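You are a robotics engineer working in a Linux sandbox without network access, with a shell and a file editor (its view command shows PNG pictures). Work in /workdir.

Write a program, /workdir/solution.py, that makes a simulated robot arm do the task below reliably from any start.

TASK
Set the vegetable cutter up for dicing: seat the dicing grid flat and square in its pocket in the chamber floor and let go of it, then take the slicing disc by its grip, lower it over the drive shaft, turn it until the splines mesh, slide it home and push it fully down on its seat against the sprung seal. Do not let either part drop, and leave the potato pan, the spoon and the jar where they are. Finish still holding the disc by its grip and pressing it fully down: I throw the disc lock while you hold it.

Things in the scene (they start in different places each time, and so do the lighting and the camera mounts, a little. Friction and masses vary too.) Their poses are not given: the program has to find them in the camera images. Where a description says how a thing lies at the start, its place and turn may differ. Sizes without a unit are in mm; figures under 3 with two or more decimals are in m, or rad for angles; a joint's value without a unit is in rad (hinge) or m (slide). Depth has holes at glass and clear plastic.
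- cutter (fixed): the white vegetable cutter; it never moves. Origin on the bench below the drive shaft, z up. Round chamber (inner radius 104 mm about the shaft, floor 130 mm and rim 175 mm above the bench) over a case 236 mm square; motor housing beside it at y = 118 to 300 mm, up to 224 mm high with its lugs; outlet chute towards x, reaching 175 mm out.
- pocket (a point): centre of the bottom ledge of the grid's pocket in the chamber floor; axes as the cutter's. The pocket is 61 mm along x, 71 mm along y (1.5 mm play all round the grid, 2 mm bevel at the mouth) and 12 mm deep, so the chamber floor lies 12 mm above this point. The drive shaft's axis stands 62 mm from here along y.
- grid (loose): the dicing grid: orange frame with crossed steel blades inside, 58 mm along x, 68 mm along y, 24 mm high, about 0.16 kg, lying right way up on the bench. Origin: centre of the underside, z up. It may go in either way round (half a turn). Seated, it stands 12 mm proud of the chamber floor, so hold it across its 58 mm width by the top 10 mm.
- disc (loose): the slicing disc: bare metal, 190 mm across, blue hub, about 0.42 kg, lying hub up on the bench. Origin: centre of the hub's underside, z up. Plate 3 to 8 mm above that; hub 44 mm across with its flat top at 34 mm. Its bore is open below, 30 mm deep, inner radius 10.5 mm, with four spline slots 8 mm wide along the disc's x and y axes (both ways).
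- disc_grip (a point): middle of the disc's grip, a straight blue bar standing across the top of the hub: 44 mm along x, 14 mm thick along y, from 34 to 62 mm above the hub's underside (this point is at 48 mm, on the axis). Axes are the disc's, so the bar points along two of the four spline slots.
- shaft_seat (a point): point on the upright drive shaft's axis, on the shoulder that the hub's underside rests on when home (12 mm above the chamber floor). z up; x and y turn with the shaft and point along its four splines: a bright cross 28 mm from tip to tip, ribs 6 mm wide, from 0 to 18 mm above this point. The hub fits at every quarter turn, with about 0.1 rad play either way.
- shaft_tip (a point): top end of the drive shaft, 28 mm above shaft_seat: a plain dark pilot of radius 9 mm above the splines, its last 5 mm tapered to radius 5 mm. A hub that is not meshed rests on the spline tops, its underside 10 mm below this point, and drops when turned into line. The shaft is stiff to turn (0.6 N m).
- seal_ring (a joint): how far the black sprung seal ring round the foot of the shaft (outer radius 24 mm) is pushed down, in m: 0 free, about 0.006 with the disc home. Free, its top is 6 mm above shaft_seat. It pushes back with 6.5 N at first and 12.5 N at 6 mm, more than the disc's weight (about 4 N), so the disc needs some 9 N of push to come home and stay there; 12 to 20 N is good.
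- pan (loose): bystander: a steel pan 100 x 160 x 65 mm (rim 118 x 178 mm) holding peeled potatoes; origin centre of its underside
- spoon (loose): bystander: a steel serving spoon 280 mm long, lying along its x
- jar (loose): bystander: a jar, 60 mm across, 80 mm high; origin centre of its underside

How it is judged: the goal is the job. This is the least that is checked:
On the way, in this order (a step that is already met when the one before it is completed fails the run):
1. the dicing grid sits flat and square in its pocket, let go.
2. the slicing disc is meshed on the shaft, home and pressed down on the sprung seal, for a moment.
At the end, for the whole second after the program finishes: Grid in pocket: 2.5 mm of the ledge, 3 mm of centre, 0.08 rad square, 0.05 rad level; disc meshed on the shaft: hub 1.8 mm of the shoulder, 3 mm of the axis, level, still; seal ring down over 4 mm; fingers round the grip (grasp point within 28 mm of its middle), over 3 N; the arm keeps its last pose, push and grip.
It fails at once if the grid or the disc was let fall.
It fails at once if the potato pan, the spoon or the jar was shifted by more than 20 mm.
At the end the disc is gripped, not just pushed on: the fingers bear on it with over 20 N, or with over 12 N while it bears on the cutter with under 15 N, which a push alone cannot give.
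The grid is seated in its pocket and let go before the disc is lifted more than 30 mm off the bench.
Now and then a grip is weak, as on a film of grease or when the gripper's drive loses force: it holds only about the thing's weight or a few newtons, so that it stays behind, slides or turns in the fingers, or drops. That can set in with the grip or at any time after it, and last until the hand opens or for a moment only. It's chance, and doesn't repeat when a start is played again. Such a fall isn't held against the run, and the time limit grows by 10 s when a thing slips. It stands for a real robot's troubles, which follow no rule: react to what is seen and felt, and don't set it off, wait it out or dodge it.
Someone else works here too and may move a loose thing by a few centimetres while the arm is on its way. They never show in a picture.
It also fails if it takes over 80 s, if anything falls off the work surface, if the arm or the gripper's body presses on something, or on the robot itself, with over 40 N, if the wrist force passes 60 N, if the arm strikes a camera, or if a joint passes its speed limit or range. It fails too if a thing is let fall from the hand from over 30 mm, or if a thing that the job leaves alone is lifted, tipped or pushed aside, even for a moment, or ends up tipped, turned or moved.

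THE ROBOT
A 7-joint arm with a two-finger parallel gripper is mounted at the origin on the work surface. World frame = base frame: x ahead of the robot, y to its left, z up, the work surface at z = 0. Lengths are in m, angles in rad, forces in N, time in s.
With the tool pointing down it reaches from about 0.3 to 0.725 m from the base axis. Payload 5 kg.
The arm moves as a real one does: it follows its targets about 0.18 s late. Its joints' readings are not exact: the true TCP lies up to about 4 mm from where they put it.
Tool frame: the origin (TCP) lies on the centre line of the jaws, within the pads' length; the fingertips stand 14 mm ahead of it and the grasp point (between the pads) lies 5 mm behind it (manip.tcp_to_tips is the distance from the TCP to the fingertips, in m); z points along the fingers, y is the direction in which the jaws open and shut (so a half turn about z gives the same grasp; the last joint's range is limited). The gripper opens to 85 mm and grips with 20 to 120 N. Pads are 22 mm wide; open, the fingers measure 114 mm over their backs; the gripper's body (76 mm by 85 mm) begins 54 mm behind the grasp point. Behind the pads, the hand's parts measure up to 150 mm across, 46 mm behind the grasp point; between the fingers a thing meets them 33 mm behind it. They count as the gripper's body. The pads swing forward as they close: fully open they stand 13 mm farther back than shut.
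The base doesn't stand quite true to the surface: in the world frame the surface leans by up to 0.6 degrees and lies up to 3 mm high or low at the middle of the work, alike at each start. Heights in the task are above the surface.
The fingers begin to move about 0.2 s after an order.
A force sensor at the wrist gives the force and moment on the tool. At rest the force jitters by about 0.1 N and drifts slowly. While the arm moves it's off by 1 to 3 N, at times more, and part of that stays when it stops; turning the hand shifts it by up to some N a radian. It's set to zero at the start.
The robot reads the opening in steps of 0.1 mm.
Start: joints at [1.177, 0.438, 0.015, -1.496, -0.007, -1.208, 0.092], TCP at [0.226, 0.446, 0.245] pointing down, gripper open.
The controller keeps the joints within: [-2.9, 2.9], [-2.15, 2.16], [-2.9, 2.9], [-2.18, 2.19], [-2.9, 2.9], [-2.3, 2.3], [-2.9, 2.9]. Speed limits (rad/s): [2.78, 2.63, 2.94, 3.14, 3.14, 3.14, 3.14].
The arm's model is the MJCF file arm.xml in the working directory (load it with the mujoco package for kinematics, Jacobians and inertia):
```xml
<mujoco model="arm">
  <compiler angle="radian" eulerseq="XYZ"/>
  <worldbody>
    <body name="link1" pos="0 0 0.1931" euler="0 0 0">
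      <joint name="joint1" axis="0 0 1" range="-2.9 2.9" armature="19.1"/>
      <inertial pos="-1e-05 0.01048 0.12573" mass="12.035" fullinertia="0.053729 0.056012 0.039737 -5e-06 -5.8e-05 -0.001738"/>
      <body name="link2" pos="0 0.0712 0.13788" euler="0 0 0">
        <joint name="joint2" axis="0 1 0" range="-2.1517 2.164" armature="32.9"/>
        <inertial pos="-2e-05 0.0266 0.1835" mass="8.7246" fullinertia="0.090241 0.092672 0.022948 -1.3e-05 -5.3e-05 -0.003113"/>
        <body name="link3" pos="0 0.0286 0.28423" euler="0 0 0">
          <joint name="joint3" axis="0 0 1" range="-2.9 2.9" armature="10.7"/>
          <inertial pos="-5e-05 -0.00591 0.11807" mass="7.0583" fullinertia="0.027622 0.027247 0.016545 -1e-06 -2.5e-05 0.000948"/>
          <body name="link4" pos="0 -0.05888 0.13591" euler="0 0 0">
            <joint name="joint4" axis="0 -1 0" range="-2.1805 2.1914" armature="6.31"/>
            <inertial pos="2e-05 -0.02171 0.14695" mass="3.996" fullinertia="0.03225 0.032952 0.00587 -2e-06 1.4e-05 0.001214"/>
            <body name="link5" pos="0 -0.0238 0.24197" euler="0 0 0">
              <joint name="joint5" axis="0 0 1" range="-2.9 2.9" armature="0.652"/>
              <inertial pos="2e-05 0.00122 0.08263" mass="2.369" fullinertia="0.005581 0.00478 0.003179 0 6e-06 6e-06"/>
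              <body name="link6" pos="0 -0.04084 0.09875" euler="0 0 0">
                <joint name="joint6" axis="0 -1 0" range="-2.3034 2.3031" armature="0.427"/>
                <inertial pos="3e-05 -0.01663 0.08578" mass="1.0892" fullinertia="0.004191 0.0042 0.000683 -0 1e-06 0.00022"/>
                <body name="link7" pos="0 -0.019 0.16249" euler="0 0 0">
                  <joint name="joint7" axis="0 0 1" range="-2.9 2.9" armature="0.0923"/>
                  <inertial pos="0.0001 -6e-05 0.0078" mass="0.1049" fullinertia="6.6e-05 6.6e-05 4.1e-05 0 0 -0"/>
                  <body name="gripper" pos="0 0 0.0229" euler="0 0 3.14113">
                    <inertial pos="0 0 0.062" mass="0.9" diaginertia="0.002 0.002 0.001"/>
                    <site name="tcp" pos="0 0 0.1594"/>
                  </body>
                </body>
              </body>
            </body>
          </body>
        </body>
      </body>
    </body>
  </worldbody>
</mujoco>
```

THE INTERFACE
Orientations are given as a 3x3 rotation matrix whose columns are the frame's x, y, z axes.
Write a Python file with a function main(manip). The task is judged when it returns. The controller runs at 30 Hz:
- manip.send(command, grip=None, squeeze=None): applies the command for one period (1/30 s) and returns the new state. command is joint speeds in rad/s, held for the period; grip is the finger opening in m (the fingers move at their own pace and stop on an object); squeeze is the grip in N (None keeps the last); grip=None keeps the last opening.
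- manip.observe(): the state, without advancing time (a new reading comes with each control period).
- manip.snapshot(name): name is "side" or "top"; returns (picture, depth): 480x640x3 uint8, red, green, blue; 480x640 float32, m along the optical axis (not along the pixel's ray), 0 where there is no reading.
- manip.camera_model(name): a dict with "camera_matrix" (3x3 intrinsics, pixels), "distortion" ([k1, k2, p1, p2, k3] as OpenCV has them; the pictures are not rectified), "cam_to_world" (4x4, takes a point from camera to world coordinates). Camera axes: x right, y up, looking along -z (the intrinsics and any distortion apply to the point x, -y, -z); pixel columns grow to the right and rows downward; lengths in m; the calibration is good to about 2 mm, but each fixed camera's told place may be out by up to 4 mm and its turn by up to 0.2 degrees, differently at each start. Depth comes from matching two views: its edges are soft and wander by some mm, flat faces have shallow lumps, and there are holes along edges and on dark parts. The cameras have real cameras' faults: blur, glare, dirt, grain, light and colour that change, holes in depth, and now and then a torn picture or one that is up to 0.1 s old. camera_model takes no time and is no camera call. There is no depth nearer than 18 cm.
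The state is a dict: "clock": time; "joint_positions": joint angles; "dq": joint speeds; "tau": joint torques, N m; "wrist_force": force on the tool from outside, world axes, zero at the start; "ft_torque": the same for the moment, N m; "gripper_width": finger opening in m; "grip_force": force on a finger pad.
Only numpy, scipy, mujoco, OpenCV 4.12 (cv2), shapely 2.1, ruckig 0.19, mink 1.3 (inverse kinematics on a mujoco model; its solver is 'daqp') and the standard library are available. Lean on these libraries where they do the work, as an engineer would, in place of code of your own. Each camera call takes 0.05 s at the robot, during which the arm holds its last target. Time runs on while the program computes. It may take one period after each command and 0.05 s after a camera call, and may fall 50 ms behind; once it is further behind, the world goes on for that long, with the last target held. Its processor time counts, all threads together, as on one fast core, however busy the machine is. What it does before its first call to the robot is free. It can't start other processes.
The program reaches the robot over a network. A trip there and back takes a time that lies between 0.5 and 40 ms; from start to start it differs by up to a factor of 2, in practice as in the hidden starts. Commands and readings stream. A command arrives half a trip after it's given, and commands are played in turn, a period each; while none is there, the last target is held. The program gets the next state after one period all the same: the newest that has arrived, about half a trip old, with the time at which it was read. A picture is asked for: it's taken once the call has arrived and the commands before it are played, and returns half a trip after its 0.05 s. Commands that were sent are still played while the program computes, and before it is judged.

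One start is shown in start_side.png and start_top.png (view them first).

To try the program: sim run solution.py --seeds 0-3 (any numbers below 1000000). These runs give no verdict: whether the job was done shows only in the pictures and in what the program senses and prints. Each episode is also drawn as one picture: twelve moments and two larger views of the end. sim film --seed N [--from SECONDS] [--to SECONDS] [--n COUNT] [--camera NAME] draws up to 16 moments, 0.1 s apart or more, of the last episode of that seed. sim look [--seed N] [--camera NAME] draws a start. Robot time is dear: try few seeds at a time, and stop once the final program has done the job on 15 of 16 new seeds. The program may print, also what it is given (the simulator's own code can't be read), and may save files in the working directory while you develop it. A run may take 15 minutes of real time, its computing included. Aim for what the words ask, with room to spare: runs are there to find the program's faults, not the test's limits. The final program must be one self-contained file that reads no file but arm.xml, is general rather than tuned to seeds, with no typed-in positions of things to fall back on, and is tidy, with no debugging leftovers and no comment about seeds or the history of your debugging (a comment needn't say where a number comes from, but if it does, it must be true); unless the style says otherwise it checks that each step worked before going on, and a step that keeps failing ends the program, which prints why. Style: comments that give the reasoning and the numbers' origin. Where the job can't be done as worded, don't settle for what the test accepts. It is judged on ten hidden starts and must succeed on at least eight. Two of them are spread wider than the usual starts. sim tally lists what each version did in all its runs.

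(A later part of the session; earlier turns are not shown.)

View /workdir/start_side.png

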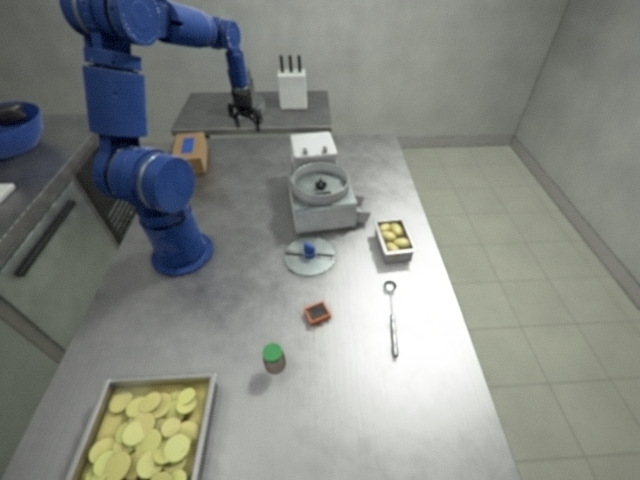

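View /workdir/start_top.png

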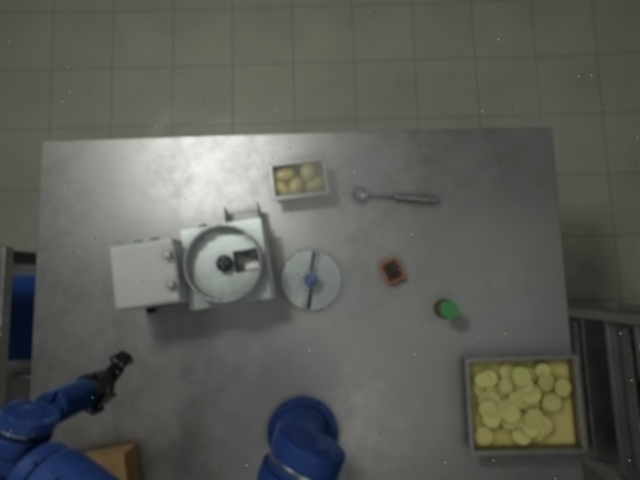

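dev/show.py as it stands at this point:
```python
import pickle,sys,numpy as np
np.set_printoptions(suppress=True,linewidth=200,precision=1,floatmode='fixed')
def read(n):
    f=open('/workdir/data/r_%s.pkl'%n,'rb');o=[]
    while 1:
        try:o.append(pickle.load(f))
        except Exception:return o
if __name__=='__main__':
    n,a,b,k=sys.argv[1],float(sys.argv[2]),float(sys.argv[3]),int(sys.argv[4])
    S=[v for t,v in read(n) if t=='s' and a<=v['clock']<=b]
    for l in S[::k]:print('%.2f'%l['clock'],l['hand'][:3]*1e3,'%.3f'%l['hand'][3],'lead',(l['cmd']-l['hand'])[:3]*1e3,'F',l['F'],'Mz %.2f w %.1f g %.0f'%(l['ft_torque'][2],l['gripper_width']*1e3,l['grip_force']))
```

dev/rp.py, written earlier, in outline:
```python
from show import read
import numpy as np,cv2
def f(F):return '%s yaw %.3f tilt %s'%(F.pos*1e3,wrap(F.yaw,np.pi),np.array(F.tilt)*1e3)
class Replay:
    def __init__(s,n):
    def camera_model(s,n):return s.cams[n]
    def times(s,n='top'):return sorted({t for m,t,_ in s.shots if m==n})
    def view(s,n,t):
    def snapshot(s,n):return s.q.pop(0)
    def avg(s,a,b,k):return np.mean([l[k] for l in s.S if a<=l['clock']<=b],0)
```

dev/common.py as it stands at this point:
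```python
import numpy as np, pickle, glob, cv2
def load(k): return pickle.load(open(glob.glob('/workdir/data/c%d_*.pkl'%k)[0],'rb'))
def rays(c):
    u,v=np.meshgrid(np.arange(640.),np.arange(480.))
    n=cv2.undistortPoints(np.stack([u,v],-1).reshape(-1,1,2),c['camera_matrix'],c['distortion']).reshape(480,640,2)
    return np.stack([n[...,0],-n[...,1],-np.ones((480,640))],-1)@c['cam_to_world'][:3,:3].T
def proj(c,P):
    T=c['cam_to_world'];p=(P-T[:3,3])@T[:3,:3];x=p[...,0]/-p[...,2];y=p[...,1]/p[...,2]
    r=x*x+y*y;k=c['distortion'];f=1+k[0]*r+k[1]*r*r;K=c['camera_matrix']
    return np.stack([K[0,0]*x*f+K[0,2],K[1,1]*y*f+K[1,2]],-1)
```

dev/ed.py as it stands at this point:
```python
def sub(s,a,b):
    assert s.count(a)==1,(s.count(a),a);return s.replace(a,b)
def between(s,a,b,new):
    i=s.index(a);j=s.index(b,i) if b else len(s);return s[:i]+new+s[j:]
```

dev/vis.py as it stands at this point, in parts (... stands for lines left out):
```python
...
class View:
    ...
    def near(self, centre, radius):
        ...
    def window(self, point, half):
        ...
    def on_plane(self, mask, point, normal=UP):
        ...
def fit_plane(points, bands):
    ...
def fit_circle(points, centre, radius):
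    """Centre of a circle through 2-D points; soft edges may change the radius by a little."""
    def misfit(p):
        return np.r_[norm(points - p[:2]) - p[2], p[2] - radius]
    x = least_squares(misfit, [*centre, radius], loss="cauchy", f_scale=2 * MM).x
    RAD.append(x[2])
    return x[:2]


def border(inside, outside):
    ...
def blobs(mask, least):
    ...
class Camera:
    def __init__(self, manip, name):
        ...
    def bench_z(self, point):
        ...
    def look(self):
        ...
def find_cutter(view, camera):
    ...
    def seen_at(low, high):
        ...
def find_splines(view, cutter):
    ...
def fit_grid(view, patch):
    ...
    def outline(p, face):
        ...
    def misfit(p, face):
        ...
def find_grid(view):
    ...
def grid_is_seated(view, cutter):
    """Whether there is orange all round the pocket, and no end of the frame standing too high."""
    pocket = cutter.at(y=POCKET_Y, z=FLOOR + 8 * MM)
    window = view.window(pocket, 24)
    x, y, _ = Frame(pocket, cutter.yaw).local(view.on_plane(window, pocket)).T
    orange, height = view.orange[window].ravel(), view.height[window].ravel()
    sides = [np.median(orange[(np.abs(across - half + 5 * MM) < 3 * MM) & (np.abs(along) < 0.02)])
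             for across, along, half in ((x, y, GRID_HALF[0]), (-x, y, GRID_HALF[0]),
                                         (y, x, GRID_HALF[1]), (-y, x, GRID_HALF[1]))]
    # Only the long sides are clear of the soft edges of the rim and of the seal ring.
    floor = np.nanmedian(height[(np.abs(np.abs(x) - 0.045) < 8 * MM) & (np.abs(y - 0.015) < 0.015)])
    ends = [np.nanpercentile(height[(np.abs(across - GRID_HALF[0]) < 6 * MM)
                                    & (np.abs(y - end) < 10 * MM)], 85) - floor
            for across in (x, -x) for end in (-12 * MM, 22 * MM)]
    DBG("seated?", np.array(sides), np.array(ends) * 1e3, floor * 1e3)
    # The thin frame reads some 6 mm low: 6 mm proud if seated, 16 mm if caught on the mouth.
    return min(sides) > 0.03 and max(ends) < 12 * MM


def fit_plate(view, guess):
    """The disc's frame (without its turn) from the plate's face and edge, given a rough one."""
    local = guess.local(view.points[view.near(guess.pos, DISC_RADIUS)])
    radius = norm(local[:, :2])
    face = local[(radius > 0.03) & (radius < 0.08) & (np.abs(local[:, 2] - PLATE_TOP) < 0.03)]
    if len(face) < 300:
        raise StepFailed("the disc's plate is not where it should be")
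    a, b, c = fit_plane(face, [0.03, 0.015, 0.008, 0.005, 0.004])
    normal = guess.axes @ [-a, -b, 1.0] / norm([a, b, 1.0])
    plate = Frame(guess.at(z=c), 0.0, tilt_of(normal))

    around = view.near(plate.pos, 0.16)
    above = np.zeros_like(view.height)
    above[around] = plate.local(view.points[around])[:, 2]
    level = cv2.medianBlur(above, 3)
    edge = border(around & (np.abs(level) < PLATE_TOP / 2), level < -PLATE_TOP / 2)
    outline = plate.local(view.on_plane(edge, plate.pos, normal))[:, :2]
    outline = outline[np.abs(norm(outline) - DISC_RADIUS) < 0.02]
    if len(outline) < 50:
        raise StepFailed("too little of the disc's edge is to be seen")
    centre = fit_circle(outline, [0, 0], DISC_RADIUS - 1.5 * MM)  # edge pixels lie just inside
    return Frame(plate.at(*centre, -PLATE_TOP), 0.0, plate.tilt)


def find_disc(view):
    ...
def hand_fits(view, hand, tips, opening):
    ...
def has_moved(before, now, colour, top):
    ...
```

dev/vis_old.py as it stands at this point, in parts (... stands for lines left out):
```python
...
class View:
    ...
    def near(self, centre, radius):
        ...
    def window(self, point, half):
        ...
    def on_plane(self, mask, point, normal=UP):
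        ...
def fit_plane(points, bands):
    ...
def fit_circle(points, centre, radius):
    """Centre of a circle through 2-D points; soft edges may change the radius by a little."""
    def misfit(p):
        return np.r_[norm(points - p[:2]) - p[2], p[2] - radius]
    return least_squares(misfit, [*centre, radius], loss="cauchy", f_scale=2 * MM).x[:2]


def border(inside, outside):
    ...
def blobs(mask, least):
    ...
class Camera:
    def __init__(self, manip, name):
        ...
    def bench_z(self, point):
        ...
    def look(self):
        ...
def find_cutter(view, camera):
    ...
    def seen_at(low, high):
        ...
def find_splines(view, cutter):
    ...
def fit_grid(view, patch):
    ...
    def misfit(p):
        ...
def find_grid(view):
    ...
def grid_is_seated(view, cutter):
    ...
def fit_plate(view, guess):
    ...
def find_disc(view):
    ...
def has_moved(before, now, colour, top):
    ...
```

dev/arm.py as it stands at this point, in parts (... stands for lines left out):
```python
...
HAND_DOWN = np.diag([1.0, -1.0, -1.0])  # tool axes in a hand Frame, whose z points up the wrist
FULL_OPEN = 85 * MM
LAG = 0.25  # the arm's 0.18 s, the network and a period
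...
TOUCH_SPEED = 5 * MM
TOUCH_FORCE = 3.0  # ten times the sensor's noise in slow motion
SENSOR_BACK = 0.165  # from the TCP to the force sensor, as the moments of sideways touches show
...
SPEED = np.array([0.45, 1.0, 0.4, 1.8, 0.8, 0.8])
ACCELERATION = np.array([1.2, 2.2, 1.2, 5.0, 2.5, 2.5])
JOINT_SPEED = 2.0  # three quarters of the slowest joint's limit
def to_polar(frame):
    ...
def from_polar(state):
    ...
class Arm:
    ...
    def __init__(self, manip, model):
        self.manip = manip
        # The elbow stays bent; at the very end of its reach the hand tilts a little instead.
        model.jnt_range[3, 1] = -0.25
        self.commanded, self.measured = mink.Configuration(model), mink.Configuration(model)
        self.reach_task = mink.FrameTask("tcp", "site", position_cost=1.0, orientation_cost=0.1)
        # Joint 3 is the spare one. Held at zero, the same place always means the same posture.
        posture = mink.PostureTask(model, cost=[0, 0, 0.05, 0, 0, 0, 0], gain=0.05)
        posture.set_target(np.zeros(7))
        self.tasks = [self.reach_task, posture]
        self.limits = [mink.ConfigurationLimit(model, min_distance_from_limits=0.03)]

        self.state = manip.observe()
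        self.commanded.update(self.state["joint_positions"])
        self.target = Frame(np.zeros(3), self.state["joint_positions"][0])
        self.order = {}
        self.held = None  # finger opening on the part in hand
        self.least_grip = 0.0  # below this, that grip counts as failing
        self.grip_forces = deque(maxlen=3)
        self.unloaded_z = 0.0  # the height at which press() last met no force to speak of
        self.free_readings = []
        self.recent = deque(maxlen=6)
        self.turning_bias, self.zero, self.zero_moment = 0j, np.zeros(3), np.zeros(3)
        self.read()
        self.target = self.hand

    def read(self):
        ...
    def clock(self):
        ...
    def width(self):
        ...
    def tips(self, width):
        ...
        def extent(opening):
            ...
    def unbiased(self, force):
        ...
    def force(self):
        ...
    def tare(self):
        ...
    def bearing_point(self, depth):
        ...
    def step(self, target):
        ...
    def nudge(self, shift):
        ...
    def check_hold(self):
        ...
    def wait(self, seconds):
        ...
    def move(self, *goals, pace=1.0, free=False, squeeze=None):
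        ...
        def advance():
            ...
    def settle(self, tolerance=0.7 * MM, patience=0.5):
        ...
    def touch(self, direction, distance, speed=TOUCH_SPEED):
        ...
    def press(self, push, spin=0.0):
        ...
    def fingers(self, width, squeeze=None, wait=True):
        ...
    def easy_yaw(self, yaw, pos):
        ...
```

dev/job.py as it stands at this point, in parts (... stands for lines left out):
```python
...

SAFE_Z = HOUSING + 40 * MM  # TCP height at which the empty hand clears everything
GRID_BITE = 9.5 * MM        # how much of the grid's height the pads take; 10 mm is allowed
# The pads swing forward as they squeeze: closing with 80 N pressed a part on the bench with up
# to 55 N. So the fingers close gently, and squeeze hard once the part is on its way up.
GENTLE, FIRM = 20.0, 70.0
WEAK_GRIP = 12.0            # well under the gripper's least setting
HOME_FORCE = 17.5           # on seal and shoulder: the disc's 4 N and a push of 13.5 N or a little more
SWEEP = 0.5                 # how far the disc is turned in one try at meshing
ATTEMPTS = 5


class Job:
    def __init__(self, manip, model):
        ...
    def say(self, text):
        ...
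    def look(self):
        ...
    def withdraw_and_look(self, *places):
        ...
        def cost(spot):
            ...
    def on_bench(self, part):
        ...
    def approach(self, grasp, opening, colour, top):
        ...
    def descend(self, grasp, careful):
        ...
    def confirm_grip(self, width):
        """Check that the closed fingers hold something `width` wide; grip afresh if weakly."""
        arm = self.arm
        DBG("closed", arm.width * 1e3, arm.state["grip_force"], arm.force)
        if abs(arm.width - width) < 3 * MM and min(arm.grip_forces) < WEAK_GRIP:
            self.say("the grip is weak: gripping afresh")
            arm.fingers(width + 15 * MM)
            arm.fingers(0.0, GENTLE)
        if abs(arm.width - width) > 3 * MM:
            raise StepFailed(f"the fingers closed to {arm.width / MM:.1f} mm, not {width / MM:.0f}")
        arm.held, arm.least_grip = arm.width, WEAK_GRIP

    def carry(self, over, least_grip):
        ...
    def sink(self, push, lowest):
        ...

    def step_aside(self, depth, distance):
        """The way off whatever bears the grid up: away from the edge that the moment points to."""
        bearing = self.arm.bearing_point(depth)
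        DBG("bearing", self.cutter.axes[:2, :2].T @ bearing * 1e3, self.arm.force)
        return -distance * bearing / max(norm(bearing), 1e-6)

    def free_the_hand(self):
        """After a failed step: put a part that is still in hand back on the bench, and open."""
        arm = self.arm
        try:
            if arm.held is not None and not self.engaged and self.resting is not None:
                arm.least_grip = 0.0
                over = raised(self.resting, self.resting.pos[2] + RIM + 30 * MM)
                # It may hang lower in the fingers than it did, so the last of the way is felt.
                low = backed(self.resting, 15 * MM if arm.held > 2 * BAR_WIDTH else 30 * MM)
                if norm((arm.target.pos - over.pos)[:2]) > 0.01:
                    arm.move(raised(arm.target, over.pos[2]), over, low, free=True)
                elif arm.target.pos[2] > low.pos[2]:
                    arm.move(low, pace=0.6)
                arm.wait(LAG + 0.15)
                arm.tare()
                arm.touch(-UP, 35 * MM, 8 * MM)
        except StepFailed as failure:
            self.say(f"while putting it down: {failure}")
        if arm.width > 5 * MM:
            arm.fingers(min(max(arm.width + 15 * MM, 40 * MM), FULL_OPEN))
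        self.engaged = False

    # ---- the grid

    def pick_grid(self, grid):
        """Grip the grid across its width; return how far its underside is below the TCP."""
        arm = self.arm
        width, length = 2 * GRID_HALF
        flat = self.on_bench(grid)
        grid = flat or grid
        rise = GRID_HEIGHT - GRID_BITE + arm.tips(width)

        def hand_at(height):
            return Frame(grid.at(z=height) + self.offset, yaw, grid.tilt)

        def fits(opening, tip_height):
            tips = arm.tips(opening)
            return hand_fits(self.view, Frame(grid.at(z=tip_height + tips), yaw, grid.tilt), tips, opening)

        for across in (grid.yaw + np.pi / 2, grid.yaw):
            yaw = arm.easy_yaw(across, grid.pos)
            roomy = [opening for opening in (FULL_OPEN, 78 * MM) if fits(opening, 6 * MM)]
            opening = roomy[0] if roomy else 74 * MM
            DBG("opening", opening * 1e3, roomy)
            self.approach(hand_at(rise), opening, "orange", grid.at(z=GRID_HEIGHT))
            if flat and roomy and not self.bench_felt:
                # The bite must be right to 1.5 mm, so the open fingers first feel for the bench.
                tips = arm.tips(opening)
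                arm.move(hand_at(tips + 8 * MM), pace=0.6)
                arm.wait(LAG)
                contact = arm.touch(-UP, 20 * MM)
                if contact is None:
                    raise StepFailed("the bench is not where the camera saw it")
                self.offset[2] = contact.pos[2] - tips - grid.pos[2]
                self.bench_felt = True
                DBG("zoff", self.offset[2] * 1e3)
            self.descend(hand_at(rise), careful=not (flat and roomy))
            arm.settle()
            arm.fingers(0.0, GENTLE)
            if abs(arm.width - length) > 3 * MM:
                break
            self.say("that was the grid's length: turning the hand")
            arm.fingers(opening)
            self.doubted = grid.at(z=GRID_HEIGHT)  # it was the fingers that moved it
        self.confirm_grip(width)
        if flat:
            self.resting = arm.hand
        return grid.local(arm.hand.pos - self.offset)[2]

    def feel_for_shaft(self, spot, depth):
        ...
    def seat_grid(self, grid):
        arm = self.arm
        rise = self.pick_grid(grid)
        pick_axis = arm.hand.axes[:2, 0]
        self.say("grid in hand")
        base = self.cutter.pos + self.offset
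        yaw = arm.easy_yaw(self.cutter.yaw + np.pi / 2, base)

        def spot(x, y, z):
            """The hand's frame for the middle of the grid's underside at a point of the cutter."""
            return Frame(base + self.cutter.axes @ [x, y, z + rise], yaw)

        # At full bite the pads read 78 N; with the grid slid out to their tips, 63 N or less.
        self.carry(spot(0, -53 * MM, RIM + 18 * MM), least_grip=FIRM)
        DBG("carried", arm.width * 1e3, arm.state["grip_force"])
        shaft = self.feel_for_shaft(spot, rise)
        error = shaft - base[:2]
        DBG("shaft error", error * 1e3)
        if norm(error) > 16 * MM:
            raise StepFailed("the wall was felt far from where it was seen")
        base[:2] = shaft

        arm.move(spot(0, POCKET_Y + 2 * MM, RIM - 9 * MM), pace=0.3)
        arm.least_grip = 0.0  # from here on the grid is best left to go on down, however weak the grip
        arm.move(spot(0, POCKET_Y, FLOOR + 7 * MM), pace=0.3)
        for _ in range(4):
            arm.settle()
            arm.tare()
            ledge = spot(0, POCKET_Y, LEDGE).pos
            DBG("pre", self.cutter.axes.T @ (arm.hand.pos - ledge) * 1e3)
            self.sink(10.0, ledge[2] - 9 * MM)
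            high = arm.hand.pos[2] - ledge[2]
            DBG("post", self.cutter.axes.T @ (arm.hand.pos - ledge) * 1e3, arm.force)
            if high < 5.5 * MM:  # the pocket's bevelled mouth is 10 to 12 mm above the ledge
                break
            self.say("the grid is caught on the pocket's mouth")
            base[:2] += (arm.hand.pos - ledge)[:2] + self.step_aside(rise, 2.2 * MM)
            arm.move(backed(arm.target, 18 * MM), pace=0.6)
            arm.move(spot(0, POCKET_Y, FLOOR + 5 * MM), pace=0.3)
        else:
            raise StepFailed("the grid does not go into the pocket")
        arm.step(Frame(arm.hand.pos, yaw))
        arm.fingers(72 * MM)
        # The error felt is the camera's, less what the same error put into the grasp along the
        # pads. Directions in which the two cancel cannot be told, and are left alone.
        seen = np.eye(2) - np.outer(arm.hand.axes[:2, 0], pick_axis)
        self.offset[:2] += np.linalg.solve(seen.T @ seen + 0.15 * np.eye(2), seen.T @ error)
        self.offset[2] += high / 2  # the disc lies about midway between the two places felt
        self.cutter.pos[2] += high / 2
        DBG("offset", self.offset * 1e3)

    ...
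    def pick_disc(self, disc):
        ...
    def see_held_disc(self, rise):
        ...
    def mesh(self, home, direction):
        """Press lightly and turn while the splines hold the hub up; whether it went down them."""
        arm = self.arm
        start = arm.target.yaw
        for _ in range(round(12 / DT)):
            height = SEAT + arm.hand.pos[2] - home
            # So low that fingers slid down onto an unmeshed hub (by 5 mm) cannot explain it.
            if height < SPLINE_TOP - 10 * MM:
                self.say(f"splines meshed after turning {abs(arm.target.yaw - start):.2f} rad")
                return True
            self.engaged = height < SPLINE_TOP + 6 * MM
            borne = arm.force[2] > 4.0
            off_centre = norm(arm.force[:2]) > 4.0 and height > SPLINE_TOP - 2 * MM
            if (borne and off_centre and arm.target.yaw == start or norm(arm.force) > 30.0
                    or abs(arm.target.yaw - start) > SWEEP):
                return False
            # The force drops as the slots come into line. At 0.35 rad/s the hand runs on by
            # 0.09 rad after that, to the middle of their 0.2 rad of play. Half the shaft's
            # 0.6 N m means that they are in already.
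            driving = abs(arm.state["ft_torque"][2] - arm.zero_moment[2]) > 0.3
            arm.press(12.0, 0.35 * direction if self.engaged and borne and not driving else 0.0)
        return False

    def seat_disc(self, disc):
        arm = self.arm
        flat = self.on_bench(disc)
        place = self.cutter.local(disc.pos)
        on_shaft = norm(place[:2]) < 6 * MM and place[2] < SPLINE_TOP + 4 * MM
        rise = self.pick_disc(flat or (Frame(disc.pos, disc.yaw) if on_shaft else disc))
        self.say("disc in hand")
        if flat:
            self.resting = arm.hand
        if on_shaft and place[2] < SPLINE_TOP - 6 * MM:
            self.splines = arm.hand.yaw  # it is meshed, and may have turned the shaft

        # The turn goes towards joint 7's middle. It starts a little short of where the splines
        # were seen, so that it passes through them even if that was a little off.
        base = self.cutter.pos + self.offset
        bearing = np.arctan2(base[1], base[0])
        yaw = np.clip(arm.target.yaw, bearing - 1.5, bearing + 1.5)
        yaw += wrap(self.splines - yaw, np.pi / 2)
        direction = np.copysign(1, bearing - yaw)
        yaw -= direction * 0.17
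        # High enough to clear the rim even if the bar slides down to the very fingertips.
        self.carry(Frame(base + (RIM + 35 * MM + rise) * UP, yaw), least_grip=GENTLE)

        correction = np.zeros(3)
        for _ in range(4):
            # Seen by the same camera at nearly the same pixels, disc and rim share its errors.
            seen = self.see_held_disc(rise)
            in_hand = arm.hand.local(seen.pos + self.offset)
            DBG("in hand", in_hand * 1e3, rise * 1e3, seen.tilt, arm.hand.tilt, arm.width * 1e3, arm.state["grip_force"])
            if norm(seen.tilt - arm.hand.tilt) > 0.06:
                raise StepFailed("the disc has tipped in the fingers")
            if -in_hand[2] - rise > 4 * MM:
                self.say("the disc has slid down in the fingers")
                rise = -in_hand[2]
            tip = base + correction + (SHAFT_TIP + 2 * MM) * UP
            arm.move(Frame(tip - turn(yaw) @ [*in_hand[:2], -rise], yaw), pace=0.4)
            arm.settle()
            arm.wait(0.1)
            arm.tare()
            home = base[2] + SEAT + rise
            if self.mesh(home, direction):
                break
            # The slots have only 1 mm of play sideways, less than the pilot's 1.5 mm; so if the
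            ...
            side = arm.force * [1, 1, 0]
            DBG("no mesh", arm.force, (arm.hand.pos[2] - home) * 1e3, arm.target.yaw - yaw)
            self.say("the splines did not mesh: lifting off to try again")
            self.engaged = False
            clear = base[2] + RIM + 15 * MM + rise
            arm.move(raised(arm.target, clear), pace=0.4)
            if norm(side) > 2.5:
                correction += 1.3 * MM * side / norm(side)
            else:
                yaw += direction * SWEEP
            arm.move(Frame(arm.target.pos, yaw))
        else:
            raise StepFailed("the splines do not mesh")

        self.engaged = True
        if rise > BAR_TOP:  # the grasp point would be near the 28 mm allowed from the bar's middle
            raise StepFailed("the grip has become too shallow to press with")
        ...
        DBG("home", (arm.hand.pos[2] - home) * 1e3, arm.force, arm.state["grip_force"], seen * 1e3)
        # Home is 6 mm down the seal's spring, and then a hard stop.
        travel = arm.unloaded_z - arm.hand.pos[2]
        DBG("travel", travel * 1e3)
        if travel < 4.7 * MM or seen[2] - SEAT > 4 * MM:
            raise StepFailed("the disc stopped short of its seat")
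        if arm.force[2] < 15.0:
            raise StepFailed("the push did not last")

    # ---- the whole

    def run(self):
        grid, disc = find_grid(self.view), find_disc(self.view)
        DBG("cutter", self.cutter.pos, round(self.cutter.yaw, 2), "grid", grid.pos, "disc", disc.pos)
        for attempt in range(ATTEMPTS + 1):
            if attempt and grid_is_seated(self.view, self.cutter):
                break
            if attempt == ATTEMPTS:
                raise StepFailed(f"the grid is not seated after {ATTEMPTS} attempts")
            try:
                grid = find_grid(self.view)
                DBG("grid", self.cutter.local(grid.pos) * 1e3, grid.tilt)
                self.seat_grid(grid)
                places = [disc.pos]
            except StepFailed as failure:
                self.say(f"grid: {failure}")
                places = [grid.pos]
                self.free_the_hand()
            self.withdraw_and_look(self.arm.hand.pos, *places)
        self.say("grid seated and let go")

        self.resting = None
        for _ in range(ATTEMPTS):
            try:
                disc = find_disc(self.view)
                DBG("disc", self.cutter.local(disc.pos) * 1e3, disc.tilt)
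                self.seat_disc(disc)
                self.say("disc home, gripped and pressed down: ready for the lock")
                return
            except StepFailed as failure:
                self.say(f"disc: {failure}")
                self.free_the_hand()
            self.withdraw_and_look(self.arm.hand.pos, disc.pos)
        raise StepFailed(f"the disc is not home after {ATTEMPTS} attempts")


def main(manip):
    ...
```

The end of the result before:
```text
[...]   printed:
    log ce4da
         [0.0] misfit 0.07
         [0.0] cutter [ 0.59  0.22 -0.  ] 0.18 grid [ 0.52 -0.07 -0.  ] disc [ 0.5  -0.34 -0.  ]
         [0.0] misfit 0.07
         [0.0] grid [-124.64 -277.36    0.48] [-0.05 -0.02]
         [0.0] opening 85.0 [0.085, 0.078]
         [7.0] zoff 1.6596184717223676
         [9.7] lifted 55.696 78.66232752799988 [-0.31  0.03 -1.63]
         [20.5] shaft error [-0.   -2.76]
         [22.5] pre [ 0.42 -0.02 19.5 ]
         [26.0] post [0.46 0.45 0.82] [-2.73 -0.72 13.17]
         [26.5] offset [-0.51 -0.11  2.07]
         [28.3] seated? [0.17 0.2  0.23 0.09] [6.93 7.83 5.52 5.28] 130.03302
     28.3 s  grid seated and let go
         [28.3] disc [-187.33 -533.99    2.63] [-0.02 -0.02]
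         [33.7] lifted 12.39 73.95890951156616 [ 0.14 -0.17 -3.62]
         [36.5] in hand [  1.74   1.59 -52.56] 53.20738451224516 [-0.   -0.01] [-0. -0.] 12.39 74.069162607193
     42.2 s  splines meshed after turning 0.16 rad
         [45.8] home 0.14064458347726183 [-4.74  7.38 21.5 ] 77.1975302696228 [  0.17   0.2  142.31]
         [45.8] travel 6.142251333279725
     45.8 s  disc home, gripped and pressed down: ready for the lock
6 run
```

```bash
cd /workdir/dev; python show.py a0d01 20.3 21.3 3; echo;python show.py a0d01 46.6 47.6 4;echo; python show.py a0d01 50.3 51.7 4;echo; python show.py cb219 21.8 22.7 3; cat > t8.py <<'E'
from rp import *
import rp
rp.DBG=lambda*a:0
def est(view,guess,thr):
    d=fit_plate(view,guess);plate=Frame(d.at(z=PLATE_TOP),0,d.tilt);n=plate.axes[:,2]
    around=view.near(plate.pos,.16);above=np.full_like(view.height,1);above[around]=plate.local(view.points[around])[:,2]
    if thr=='grad':
        c=plate.pos;pts=[]
        ang=np.linspace(0,2*np.pi,180,endpoint=False);rr=np.arange(.075,.112,.0005)
        P=c+(np.stack([np.cos(ang),np.sin(ang),0*ang],-1)[:,None]*rr[None,:,None])@plate.axes.T
        uv=proj(CAM,P).astype(np.float32);Z=cv2.remap(np.where(above==1,np.nan,above).astype(np.float32),uv[...,0],uv[...,1],cv2.INTER_LINEAR)
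        for a,z in zip(ang,Z):
            if not (abs(z[:8])<.006).all():continue
            k=np.argmax(~(z>-.02))
            if k>8 and np.nanmax(z[:k])<.008:pts.append(rr[k]*np.array([np.cos(a),np.sin(a)]))
        o=np.array(pts)
    else:
        lv=cv2.medianBlur(above,3)
        inside=around&(lv<.004)&(lv>-thr);out=(lv<-thr)
        o=plate.local(view.on_plane(border(inside,out),plate.pos,n))[:,:2];o=o[abs(norm(o)-.093)<.012]
    c=fit_circle(o,[0,0],.093);return plate.at(*c),RAD[-1]
from common import proj
E={}
for n,t in(('868a6',34.9),('4b2fc',45),('39486',39.3),('2362d',35.3),('59c31',44.5),('7cd50',48.2),('3332f',35.4),('ded43',41),('cb219',59),('a0d01',62),('d2fb2',37.4),('d2fb2',42.6),('d2fb2',47.7),('d5a9a',42.5),('ce4da',36.5)):
    r=Replay(n);CAM=r.cams['top'];v=r.view('top',t);tt=min(r.times(),key=lambda x:abs(x-t))
    S=[l for l in r.S if l['clock']>tt];h=S[0]['hand'];g=Frame(h[:3]-[0,0,.0535],0)
    zend=S[-1]['hand'][2];l=[l for l in S if l['hand'][2]>zend+.0085][-1];F=l['F'][:2]
    truth=l['hand'][:2]+(F/norm(F)*(1+norm(F)/10)*1e-3 if norm(F)>1.5 else 0)
    out=[]
    for thr in(.004,.012,.02,'grad'):
        c,rad=est(v,g,thr);e=(h[:2]+(r.cutter.pos-c)[:2]-truth)*1e3;E.setdefault(thr,[]).append(e);out.append('%s r%.1f'%(e,rad*1e3))
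    print(n,F,*out)
for k,e in E.items():print(k,np.mean(e,0),np.std(e,0)*10)
E
python -W ignore t8.py
```

```text
20.30 [667.4  52.2 195.8] -1.389 lead [ 7.1 -0.3 -5.9] F [-0.5  0.1  0.1] Mz -0.10 w 55.7 g 79
20.40 [672.0  52.6 195.6] -1.389 lead [10.0 -0.7 -5.8] F [-0.4  0.2 -0.0] Mz -0.08 w 55.7 g 79
20.50 [678.1  52.4 193.7] -1.389 lead [ 9.4 -0.5 -4.0] F [ 0.3 -0.2  0.8] Mz -0.09 w 57.6 g 15
20.60 [684.6  52.2 192.2] -1.390 lead [ 5.2 -0.3 -2.6] F [-0.3 -0.2 -0.3] Mz -0.09 w 55.3 g 76
20.70 [689.0  52.0 191.0] -1.390 lead [ 0.9 -0.2 -1.4] F [ 0.5 -0.3 -0.2] Mz -0.10 w 55.3 g 76
20.80 [690.0  51.9 190.0] -1.390 lead [-0.1 -0.1  1.2] F [ 0.0 -0.3 -0.6] Mz -0.08 w 55.3 g 76
20.90 [689.7  52.0 190.9] -1.390 lead [ 0.3 -0.1 10.2] F [-0.3 -0.4 -0.4] Mz -0.08 w 55.3 g 76
21.00 [689.0  51.8 195.6] -1.390 lead [ 0.8 -0.0 20.7] F [-0.3 -0.0 -0.5] Mz -0.09 w 55.3 g 76
21.10 [689.5  51.3 205.8] -1.390 lead [-3.0 -4.5 21.2] F [-0.4 -0.2  1.0] Mz -0.09 w 55.3 g 76
21.20 [689.8  49.8 214.5] -1.379 lead [-16.8 -21.9  14.5] F [-0.1  0.1 -0.1] Mz -0.09 w 55.3 g 76
21.30 [682.6  41.0 220.3] -1.339 lead [-34.2 -45.6   8.7] F [0.2 1.6 1.4] Mz -0.09 w 55.3 g 76

46.62 [690.7  48.5 151.0] -1.390 lead [-0.4 -0.1 -1.7] F [ 0.1 -0.6  1.7] Mz -0.09 w 55.7 g 77
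46.76 [690.6  48.4 150.2] -1.390 lead [-0.4 -0.1 -1.5] F [ 0.2 -0.7  1.9] Mz -0.09 w 55.7 g 76
46.89 [690.6  48.5 149.5] -1.390 lead [-0.4 -0.1 -1.5] F [-0.1 -0.7  1.9] Mz -0.09 w 55.7 g 75
47.02 [690.6  48.4 148.9] -1.390 lead [-0.4 -0.0 -1.5] F [ 0.1 -0.8  2.0] Mz -0.10 w 55.7 g 74
47.16 [690.6  48.4 148.2] -1.390 lead [-0.4 -0.0 -1.5] F [ 0.2 -0.7  1.8] Mz -0.10 w 55.7 g 74
47.29 [690.6  48.4 147.8] -1.390 lead [-0.4  0.0 -1.6] F [-1.2 -1.7  8.4] Mz -0.07 w 55.7 g 74
47.42 [690.7  48.4 147.6] -1.390 lead [-0.4 -0.0 -1.6] F [-1.9 -1.8 11.6] Mz -0.08 w 55.7 g 75
47.56 [690.7  48.4 147.5] -1.390 lead [-0.4 -0.0 -1.4] F [-2.4 -1.5 12.4] Mz -0.09 w 55.7 g 76

50.33 [690.8  45.0 151.6] -1.390 lead [-0.4  0.9 -1.9] F [-0.1  0.0 -0.1] Mz -0.10 w 55.6 g 74
50.46 [690.8  45.0 150.8] -1.390 lead [-0.4  0.8 -2.0] F [-0.1 -0.0  0.2] Mz -0.10 w 55.6 g 74
50.59 [690.8  45.1 150.0] -1.390 lead [-0.4  0.8 -2.0] F [-0.2  0.1  0.1] Mz -0.10 w 55.6 g 74
50.73 [690.8  45.0 149.2] -1.390 lead [-0.4  0.8 -1.9] F [-0.1 -0.0  0.1] Mz -0.10 w 55.6 g 74
50.86 [690.8  45.0 148.4] -1.390 lead [-0.4  0.8 -1.9] F [-0.1 -0.1  0.1] Mz -0.10 w 55.6 g 74
50.99 [690.8  45.0 147.6] -1.390 lead [-0.4  0.8 -1.9] F [-0.3 -0.2 -0.0] Mz -0.08 w 55.6 g 74
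51.12 [690.9  45.1 146.9] -1.390 lead [-0.5  0.8 -1.9] F [-0.2  0.1  1.6] Mz -0.09 w 55.5 g 74
51.26 [690.9  45.0 146.2] -1.390 lead [-0.5  0.8 -1.9] F [-0.1  0.0  1.6] Mz -0.08 w 55.5 g 74
51.39 [690.9  45.0 145.5] -1.390 lead [-0.4  0.8 -1.8] F [-0.3  1.5  2.1] Mz -0.09 w 55.3 g 74
51.52 [690.9  45.0 145.2] -1.390 lead [-0.5  0.9 -1.9] F [-2.4  0.9 10.6] Mz -0.05 w 55.2 g 74
51.66 [691.0  45.0 145.1] -1.390 lead [-0.1  0.1  0.0] F [-3.1  0.8 10.8] Mz -0.07 w 55.2 g 74

21.81 [547.0  -0.3  47.8] 2.265 lead [-0.4  1.0  0.8] F [ 0.0 -0.3 -1.4] Mz -0.04 w 55.7 g 79
21.91 [546.8   0.4  47.9] 2.266 lead [-0.2  0.2 11.2] F [ 0.3  0.1 -0.9] Mz -0.02 w 57.0 g 35
22.01 [545.0   0.6  51.0] 2.267 lead [ 1.6  0.0 30.6] F [ 0.1 -0.0 -1.4] Mz -0.02 w 57.5 g 16
22.11 [544.2   0.6  64.2] 2.266 lead [ 2.4  0.1 48.2] F [ 0.4 -0.4 -1.1] Mz -0.02 w 47.4 g 0
22.21 [545.0   0.6  88.4] 2.266 lead [ 1.6  0.0 53.9] F [-0.9 -0.5  0.1] Mz -0.03 w 31.9 g 0
22.31 [546.8   0.7 118.3] 2.266 lead [-0.2 -0.1 44.5] F [-0.9  0.5  0.1] Mz -0.04 w 15.8 g 0
22.41 [548.7   0.9 145.8] 2.266 lead [-2.1 -0.2 25.6] F [-0.0  0.1  1.8] Mz -0.02 w 0.7 g 0
22.51 [549.6   0.9 164.1] 2.266 lead [-3.0 -0.3  8.2] F [-0.1  0.5  1.0] Mz -0.02 w 0.0 g 0
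22.61 [548.9   0.8 171.2] 2.266 lead [-2.3 -0.2  0.7] F [0.5 0.1 0.8] Mz -0.01 w 0.0 g 0
868a6 [0.5 1.3] [-1.4  1.9] r89.2 [-0.9  1.6] r91.0 [-0.9  1.6] r92.1 [-0.4  1.9] r92.5
4b2fc [1.6 5.6] [-1.1 -1.4] r89.9 [-1.0 -1.4] r91.5 [-0.7 -1.3] r92.3 [-0.5 -2.3] r93.7
39486 [-0.6  0.7] [-1.3  1.8] r88.1 [-1.7  1.3] r90.1 [-2.1  1.1] r91.3 [-1.8  0.6] r92.6
2362d [-0.9 -0.5] [-0.9  1.0] r88.6 [-0.9  0.5] r90.8 [-1.1  0.4] r91.8 [-1.8  0.2] r92.6
59c31 [-0.6  0.8] [-0.2  0.3] r90.2 [-0.8  0.1] r92.0 [-0.7  0.1] r92.9 [-0.8 -1.2] r94.4
7cd50 [-0.1  0.2] [-1.3  1.7] r88.6 [-1.2  1.6] r90.3 [-1.1  1.1] r91.5 [-1.5  0.3] r92.5
3332f [-0.6  0.0] [-1.1  1.4] r88.8 [-1.5  1.4] r90.8 [-1.8  0.8] r92.2 [-1.9  0.4] r93.9
ded43 [ 3.7 -3.3] [-1.3  0.4] r88.9 [-1.3  0.2] r90.7 [-1.3 -0.2] r91.7 [-1.4 -0.8] r92.9
cb219 [ 4.0 -7.8] [-0.7  1.7] r89.1 [-1.0  1.0] r90.9 [-1.1  1.1] r92.3 [-0.7  0.9] r93.1
a0d01 [-0.2 -0.1] [0.5 0.3] r89.1 [-0.0  0.1] r91.1 [0.4 0.4] r91.9 [0.1 0.6] r92.5
d2fb2 [2.2 4.5] [-1.2  0.8] r89.6 [-1.5  0.7] r91.6 [-1.1  0.6] r92.6 [-0.8  0.5] r93.0
d2fb2 [2.2 4.5] [-0.3 -0.8] r88.8 [-0.1 -0.9] r91.1 [-0.4 -1.4] r92.5 [-0.1 -1.3] r93.5
d2fb2 [2.2 4.5] [-0.7 -0.5] r89.2 [-1.1 -0.6] r91.4 [-0.7 -0.6] r92.6 [-0.0 -0.4] r92.9
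d5a9a [ 1.8 -1.4] [-1.1  1.3] r88.9 [-0.6  1.4] r90.8 [-0.9  1.4] r91.8 [-1.1  0.5] r92.7
ce4da [-0.1  0.2] [-0.1  0.1] r89.2 [-0.6 -0.2] r91.6 [-0.7 -0.3] r92.6 [-0.4 -0.6] r93.5
0.004 [-0.8  0.7] [ 5.2 10.0]
0.012 [-0.9  0.5] [4.6 9.2]
0.02 [-0.9  0.3] [5.6 9.0]
grad [-0.9 -0.0] [ 6.6 10.3]
```

```bash
cd /workdir/dev; cat > t9.py <<'E'
from rp import *
import rp
rp.DBG=lambda*a:0
for n,t in(('ded43',3.9),('cb219',2.9),('d5a9a',3.1),('4b2fc',3.1),('39486',2.9)):
    r=Replay(n);g=find_grid(r.first);g2=find_grid(r.view('top',r.times()[1]))
    print(n,'look at',r.times('side')[1],'dyaw %.2f'%wrap(g2.yaw-g.yaw,np.pi),[(r.avg(t+d-.02,t+d+.02,'hand')[:3]-g.pos)*1e3 for d in(-.05,.05)])
E
python -W ignore t9.py
```

```text
ded43 look at 4.325 dyaw 0.04 [array([  5.9,  -0.8, 189.2]), array([  5.5,  -0.4, 152.0])]
cb219 look at 3.4333 dyaw 0.02 [array([  4.4,   3.6, 223.1]), array([  4.8,   3.6, 188.6])]
d5a9a look at 4.075 dyaw 0.07 [array([ 34.3,  61.5, 264.0]), array([ 19.2,  30.4, 264.0])]
4b2fc look at 3.6583 dyaw 0.01 [array([  5.7,   2.0, 227.9]), array([  6.2,   1.9, 194.3])]
39486 look at 4.075 dyaw 0.01 [array([123.2, 165.2, 263.8]), array([ 90.4, 109.6, 263.9])]
```

```bash
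cd /workdir/dev; python - <<'E'
from ed import *
s=open('vis.py').read()
s=sub(s,"RAD=[]\n","")
s=sub(s,"""    x = least_squares(misfit, [*centre, radius], loss="cauchy", f_scale=2 * MM).x
    RAD.append(x[2])
    return x[:2]""","""    return least_squares(misfit, [*centre, radius], loss="cauchy", f_scale=2 * MM).x[:2]""")
s=sub(s,"soft edges may change the radius by a little","the radius is a first guess, as soft edges change it")
s=sub(s,"fit_circle(outline, [0, 0], DISC_RADIUS - 1.5 * MM)  # edge pixels lie just inside","fit_circle(outline, [0, 0], DISC_RADIUS - 4 * MM)  # its soft edge reads small")
s=sub(s,"min(sides) > 0.03 and max(ends) < 12 * MM","min(sides) > 0.03 and np.nanmax(ends) < 13 * MM")
s=sub(s,"6 mm proud if seated, 16 mm if caught on the mouth.","seated it read 2 to 10 mm proud, and caught on the\n    # pocket's mouth it stands 10 mm higher.")
open('vis.py','w').write(s)

s=open('arm.py').read()
s=sub(s,"self.grip_forces = deque(maxlen=3)","self.grip_forces = deque(maxlen=10)  # a shorter dip that leaves the part in place is harmless")
open('arm.py','w').write(s)

s=open('job.py').read()
s=sub(s,"min(arm.grip_forces) < WEAK_GRIP",'arm.state["grip_force"] < WEAK_GRIP')
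s=sub(s,"HOME_FORCE = 17.5           # on seal and shoulder: the disc's 4 N and a push of 13.5 N or a little more","HOME_FORCE = 17.0           # the least on seal and shoulder: the disc's 4 N and a push of 13 N")
s=sub(s,"/ 3, 5.0)","/ 3, 3.0)")
s=between(s,"    def free_the_hand","    # ---- the grid",'''    def free_the_hand(self):
        """After a failed step: put a part that is still in hand back on the bench, and open."""
        arm = self.arm
        try:
            if arm.held is not None and not self.engaged and self.resting is not None:
                arm.least_grip = 0.0
                if norm((arm.target.pos - self.resting.pos)[:2]) > 0.01:
                    self.carry(backed(self.resting, RIM + 35 * MM), least_grip=0.0)
                # It may hang lower in the fingers than it did, so the last of the way is felt.
                low = backed(self.resting, 28 * MM)
                if arm.target.pos[2] > low.pos[2]:
                    arm.move(low, pace=0.8)
                arm.wait(LAG + 0.15)
                arm.tare()
                arm.touch(-UP, arm.target.pos[2] - self.resting.pos[2] + MM, 8 * MM)
        except StepFailed as failure:
            self.say(f"while putting it down: {failure}")
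        if arm.width > 5 * MM:
            arm.fingers(np.clip(arm.width + 15 * MM, 40 * MM, FULL_OPEN))
        self.engaged = False

''')
s=sub(s,"""        grid = flat or grid
        rise = GRID""","""        askew = not flat and norm(grid.tilt) > 0.12
        # The hand stays upright even over a tilted grid: leaning, it would foul the chamber's rim.
        grid = flat or Frame(grid.at(z=GRID_HEIGHT) - GRID_HEIGHT * UP, grid.yaw)
        rise = GRID""")
s=sub(s,"self.offset, yaw, grid.tilt)\n\n        def fits","self.offset, yaw)\n\n        def fits")
s=sub(s,"Frame(grid.at(z=tip_height + tips), yaw, grid.tilt), tips","Frame(grid.at(z=tip_height + tips), yaw), tips")
s=sub(s,"""            self.resting = arm.hand
        return grid""","""            self.resting = arm.hand
        if askew:
            raise StepFailed("it lay askew, so it goes to the bench to be taken afresh")
        return grid""")
s=sub(s,"""            if high < 5.5 * MM:  # the pocket's bevelled mouth is 10 to 12 mm above the ledge
""","""            # The pocket's bevelled mouth is 10 to 12 mm above the ledge. Where the height leaves
            # doubt, the ledge bears the grid about its middle and the mouth by an edge.
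            if high < 5 * MM or (high < 8 * MM and norm(arm.bearing_point(rise)) < 15 * MM):
""")
s=sub(s,"""        self.offset[2] += high / 2  # the disc lies about midway between the two places felt
        self.cutter.pos[2] += high / 2
""","""        # In height the disc lies about midway between the two places felt, bench and ledge. More
        # than 3 mm between those is not the arm's error but a grid that slid.
        share = np.clip(high, -3 * MM, 3 * MM) / 2
        self.offset[2] += share
        self.cutter.pos[2] += share
""")
s=sub(s,"""            off_centre = norm(arm.force[:2]) > 4.0 and height > SPLINE_TOP - 2 * MM
            if (borne and off_centre and arm.target.yaw == start or norm(arm.force) > 30.0
                    or abs(arm.target.yaw - start) > SWEEP):
""","""            if norm(arm.force) > 30.0 or abs(arm.target.yaw - start) > SWEEP:
""")
s=sub(s,"""        correction = np.zeros(3)
        for _ in range(4):
            # Seen by the same camera at nearly the same pixels, disc and rim share its errors.
            seen = self.see_held_disc(rise)
            in_hand = arm.hand.local(seen.pos + self.offset)
            DBG("in hand", in_hand * 1e3, rise * 1e3, seen.tilt, arm.hand.tilt, arm.width * 1e3, arm.state["grip_force"])
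            if norm(seen.tilt - arm.hand.tilt) > 0.06:
                raise StepFailed("the disc has tipped in the fingers")
            if -in_hand[2] - rise > 4 * MM:
                self.say("the disc has slid down in the fingers")
                rise = -in_hand[2]
            tip = base + correction + (SHAFT_TIP + 2 * MM) * UP
            arm.move(Frame(tip - turn(yaw) @ [*in_hand[:2], -rise], yaw), pace=0.4)
""","""        start = None
        for _ in range(4):
            if start is None:
                start, rise = self.aim_disc(yaw, rise)
            arm.move(start, pace=0.4)
""")
s=sub(s,"""                correction += 1.3 * MM * side / norm(side)
            else:
                yaw += direction * SWEEP
""","""                start = Frame(start.pos + 1.2 * MM * side / norm(side), yaw)
            else:
                start, yaw = None, yaw + direction * SWEEP
""")
s=sub(s,"    def mesh(",'''    def aim_disc(self, yaw, rise):
        """The hand's frame that puts the hub just over the shaft's tip, and the hub's depth in hand.

        Seen by the same camera at nearly the same pixels, disc and rim share that camera's errors.
        """
        arm = self.arm
        seen = self.see_held_disc(rise)
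        in_hand = arm.hand.local(seen.pos + self.offset)
        DBG("in hand", in_hand * 1e3, rise * 1e3, seen.tilt, arm.hand.tilt, arm.width * 1e3, arm.state["grip_force"])
        if norm(seen.tilt - arm.hand.tilt) > 0.06:
            raise StepFailed("the disc has tipped in the fingers")
        if -in_hand[2] - rise > 4 * MM:
            self.say("the disc has slid down in the fingers")
            rise = -in_hand[2]
        tip = self.cutter.at(z=SHAFT_TIP + 2 * MM) + self.offset
        return Frame(tip - turn(yaw) @ [*in_hand[:2], -rise], yaw), rise

    def mesh(''')
s=sub(s,"""            raise StepFailed("the push did not last")
""","""            raise StepFailed("the push did not last")
        self.say(f"disc home: seal down {travel / MM:.1f} mm, bearing with {arm.force[2]:.0f} N, "
                 f"gripped with {arm.state['grip_force']:.0f} N")
""")
s=between(s,"    def run(self)","def main",'''    def place_grid(self, disc):
        grid = find_grid(self.view)
        for _ in range(ATTEMPTS):
            try:
                grid = find_grid(self.view)
                DBG("grid", self.cutter.local(grid.pos) * 1e3, grid.tilt)
                # A second opinion, before the hand disturbs a grid that is seated after all.
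                x, y, z = self.cutter.local(grid.pos)
                if np.hypot(x, y - POCKET_Y) < 8 * MM and z < LEDGE + 4 * MM and norm(grid.tilt) < 0.08:
                    return
                self.seat_grid(grid)
                next_place = disc.pos
            except StepFailed as failure:
                self.say(f"grid: {failure}")
                self.free_the_hand()
                next_place = grid.pos
            self.withdraw_and_look(self.arm.hand.pos, next_place)
            if grid_is_seated(self.view, self.cutter):
                return
        raise StepFailed(f"the grid is not seated after {ATTEMPTS} attempts")

    def place_disc(self, disc):
        self.resting = None
        for _ in range(ATTEMPTS):
            try:
                disc = find_disc(self.view)
                DBG("disc", self.cutter.local(disc.pos) * 1e3, disc.tilt)
                self.seat_disc(disc)
                return
            except StepFailed as failure:
                self.say(f"disc: {failure}")
                self.free_the_hand()
            self.withdraw_and_look(self.arm.hand.pos, disc.pos)
        raise StepFailed(f"the disc is not home after {ATTEMPTS} attempts")

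    def run(self):
        disc = find_disc(self.view)
        DBG("cutter", self.cutter.pos, round(self.cutter.yaw, 2), "disc", disc.pos)
        self.place_grid(disc)
        self.say("grid seated and let go")
        self.place_disc(disc)
        self.say("holding it down: ready for the lock")


''')
s=sub(s,"""    def place_grid(self, disc):
        grid = find_grid(self.view)
""","""    def place_grid(self, disc):
        last_seen = self.cutter.pos
""")
s=sub(s,"""                grid = find_grid(self.view)
""","""                grid = find_grid(self.view)
                last_seen = grid.pos
""")
s=sub(s,"next_place = grid.pos","next_place = last_seen")
open('job.py','w').write(s)
E
cat > build.sh <<'E'
cd /workdir/dev; cat head.py vis.py arm.py job.py rec.py > trial.py
cat head.py vis.py arm.py job.py | grep -v '^ *DBG(' > ../solution.py
E
sh build.sh; cat trial.py drop.py > trial_drop.py
cat > t10.py <<'E'
_sink=Job.sink;_K=[0]
def _s(self,push,low):
    _sink(self,push,low)
    if push>15 and not _K[0]:
        _K[0]=1; raise StepFailed('pretend weak at home')
Job.sink=_s
_fs=find_splines
def find_splines(v,c): return _fs(v,c)+0.7
_fg=find_grid
def find_grid(v):
    g=_fg(v); return Frame(g.pos,g.yaw+np.pi/2,g.tilt)
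E
cat trial.py t10.py > trial_faults.py; cd ..; F='-e wall -e match -e drawn -e carried -e misfit -e lifted'; sim run dev/trial_drop.py --seeds 11 | grep -v $F;  sim run dev/trial_faults.py --seeds 14 | grep -v $F
```

```text
seed 11: stopped at 80.00 s: out of time (80.0 s, 0.49 s of it while the program computed)
  peaks (forces smoothed over 0.04 s; joint_speed as a share of its limit): {'wrist_N': 23.71, 'joint_speed': 0.54}
  printed:
    log 790f6
         [0.0] cutter [0.52 0.14 0.  ] -0.29 disc [ 0.45 -0.19  0.  ]
         [0.0] grid [ 107.59 -605.01    3.55] [-0.   -0.03]
         [0.0] opening 85.0 [0.085, 0.078]
         [8.8] zoff -4.585831898792894
         [10.2] closed 57.348 20.810126066207886 [-0.99 -0.68  3.44]
     10.2 s  grid in hand
         [22.8] DROP at -1.963352257647813 -54.40424014838832
     24.9 s  grid: dropped on purpose
         [26.9] seated? [0.19 0.17 0.23 0.1 ] [11.4  19.8   8.56 27.46] 130.47632
         [26.9] grid [ -0.28 -54.44 131.27] [ 0.44 -0.2 ]
         [26.9] opening 78.0 [0.078]
         [34.4] closed 57.465999999999994 22.386292219161987 [ 6.83 -5.59 10.37]
     34.4 s  grid: it lay askew, so it goes to the bench to be taken afresh
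         [43.8] seated? [-0.02 -0.01  0.02 -0.02] [-4.42  0.19 -1.77 -1.48] 130.13715
         [43.8] grid [ 107.99 -599.56    4.36] [-0.   -0.01]
         [43.8] opening 85.0 [0.085, 0.078]
         [48.1] closed 57.583999999999996 19.631744027137756 [-0.3   1.62 18.37]
     48.1 s  grid in hand
         [60.6] shaft error [ 0.05 -3.8 ]
         [62.5] pre [ 0.25  0.55 19.35]
         [65.7] post [ 0.55 -0.13  2.  ] [-2.92  1.62 18.95]
         [66.3] offset [ 1.43 -1.3  -3.59]
         [67.8] seated? [0.18 0.18 0.24 0.09] [4.32 3.48 3.19 2.63] 130.62704
     67.8 s  grid seated and let go
         [67.8] disc [  25.32 -338.88    1.75] [-0.01 -0.01]
         [72.0] closed 13.687999999999999 19.215462505817413 [-0.7   0.42  7.94]
     72.0 s  disc in hand
         [75.4] in hand [  0.94   3.36 -53.09] 53.22137200200362 [ 0.01 -0.  ] [ 0. -0.] 12.508000000000001 73.70682120323181
1 run
seed 14: ran (76.05 s, 0.13 s of it while the program computed)
  peaks (forces smoothed over 0.04 s; joint_speed as a share of its limit): {'wrist_N': 23.31, 'joint_speed': 0.63}
  printed:
    log ce4da
         [0.0] cutter [ 0.59  0.22 -0.  ] 0.18 disc [ 0.5  -0.34 -0.  ]
         [0.0] grid [-123.38 -277.59   -0.21] [-0.03 -0.04]
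         [0.0] opening 85.0 [0.085, 0.078]
         [6.5] zoff 1.7566443701193222
      8.3 s  that was the grid's length: turning the hand
         [8.8] opening 85.0 [0.085, 0.078]
         [13.5] closed 57.465999999999994 19.833763539791107 [ 0.72  1.6  18.75]
     13.5 s  grid in hand
         [25.1] shaft error [ 0.22 -2.26]
         [27.1] pre [ 0.35 -0.07 19.5 ]
         [29.9] post [0.54 0.33 4.8 ] [-2.47 -1.05 13.71]
         [30.5] offset [-0.23 -0.05  3.26]
         [32.3] seated? [0.16 0.19 0.22 0.08] [9.37 9.86 4.62 3.16] 129.74031
     32.3 s  grid seated and let go
         [32.3] disc [-185.66 -533.36    1.7 ] [-0.02 -0.02]
         [36.7] closed 13.569999999999999 19.9543297290802 [0.33 0.42 6.92]
     36.7 s  disc in hand
         [40.4] in hand [  1.17   1.71 -52.25] 53.35002427993052 [ 0.01 -0.01] [ 0. -0.] 12.272 74.18116450309753
         [45.6] no mesh [-0.72  0.27 18.87] 16.817157177975133 0.5016666666666668
     45.6 s  the splines did not mesh: lifting off to try again
         [47.0] in hand [  1.38   4.06 -52.82] 53.35002427993052 [ 0.01 -0.01] [ 0. -0.] 12.272 74.15086627006531
     53.2 s  splines meshed after turning 0.48 rad
     56.4 s  disc: pretend weak at home
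         [58.6] disc [ -0.66   0.81 147.27] [-0.   -0.01]
         [62.1] closed 13.806 19.259156028238067 [ 3.03 -5.79  4.67]
     62.1 s  disc in hand
         [64.4] in hand [  0.89   2.23 -54.17] 53.90540745176762 [-0.02 -0.02] [ 0. -0.] 12.272 71.82014204658117
     70.6 s  splines meshed after turning 0.20 rad
         [74.7] home -0.1387408384013744 [-5.39  6.73 22.61] 74.47213768959045 [ -0.71  -0.43 141.29]
         [74.7] travel 6.097040003191001
     74.7 s  disc home: seal down 6.1 mm, bearing with 23 N, gripped with 74 N
     74.7 s  holding it down: ready for the lock
1 run
```

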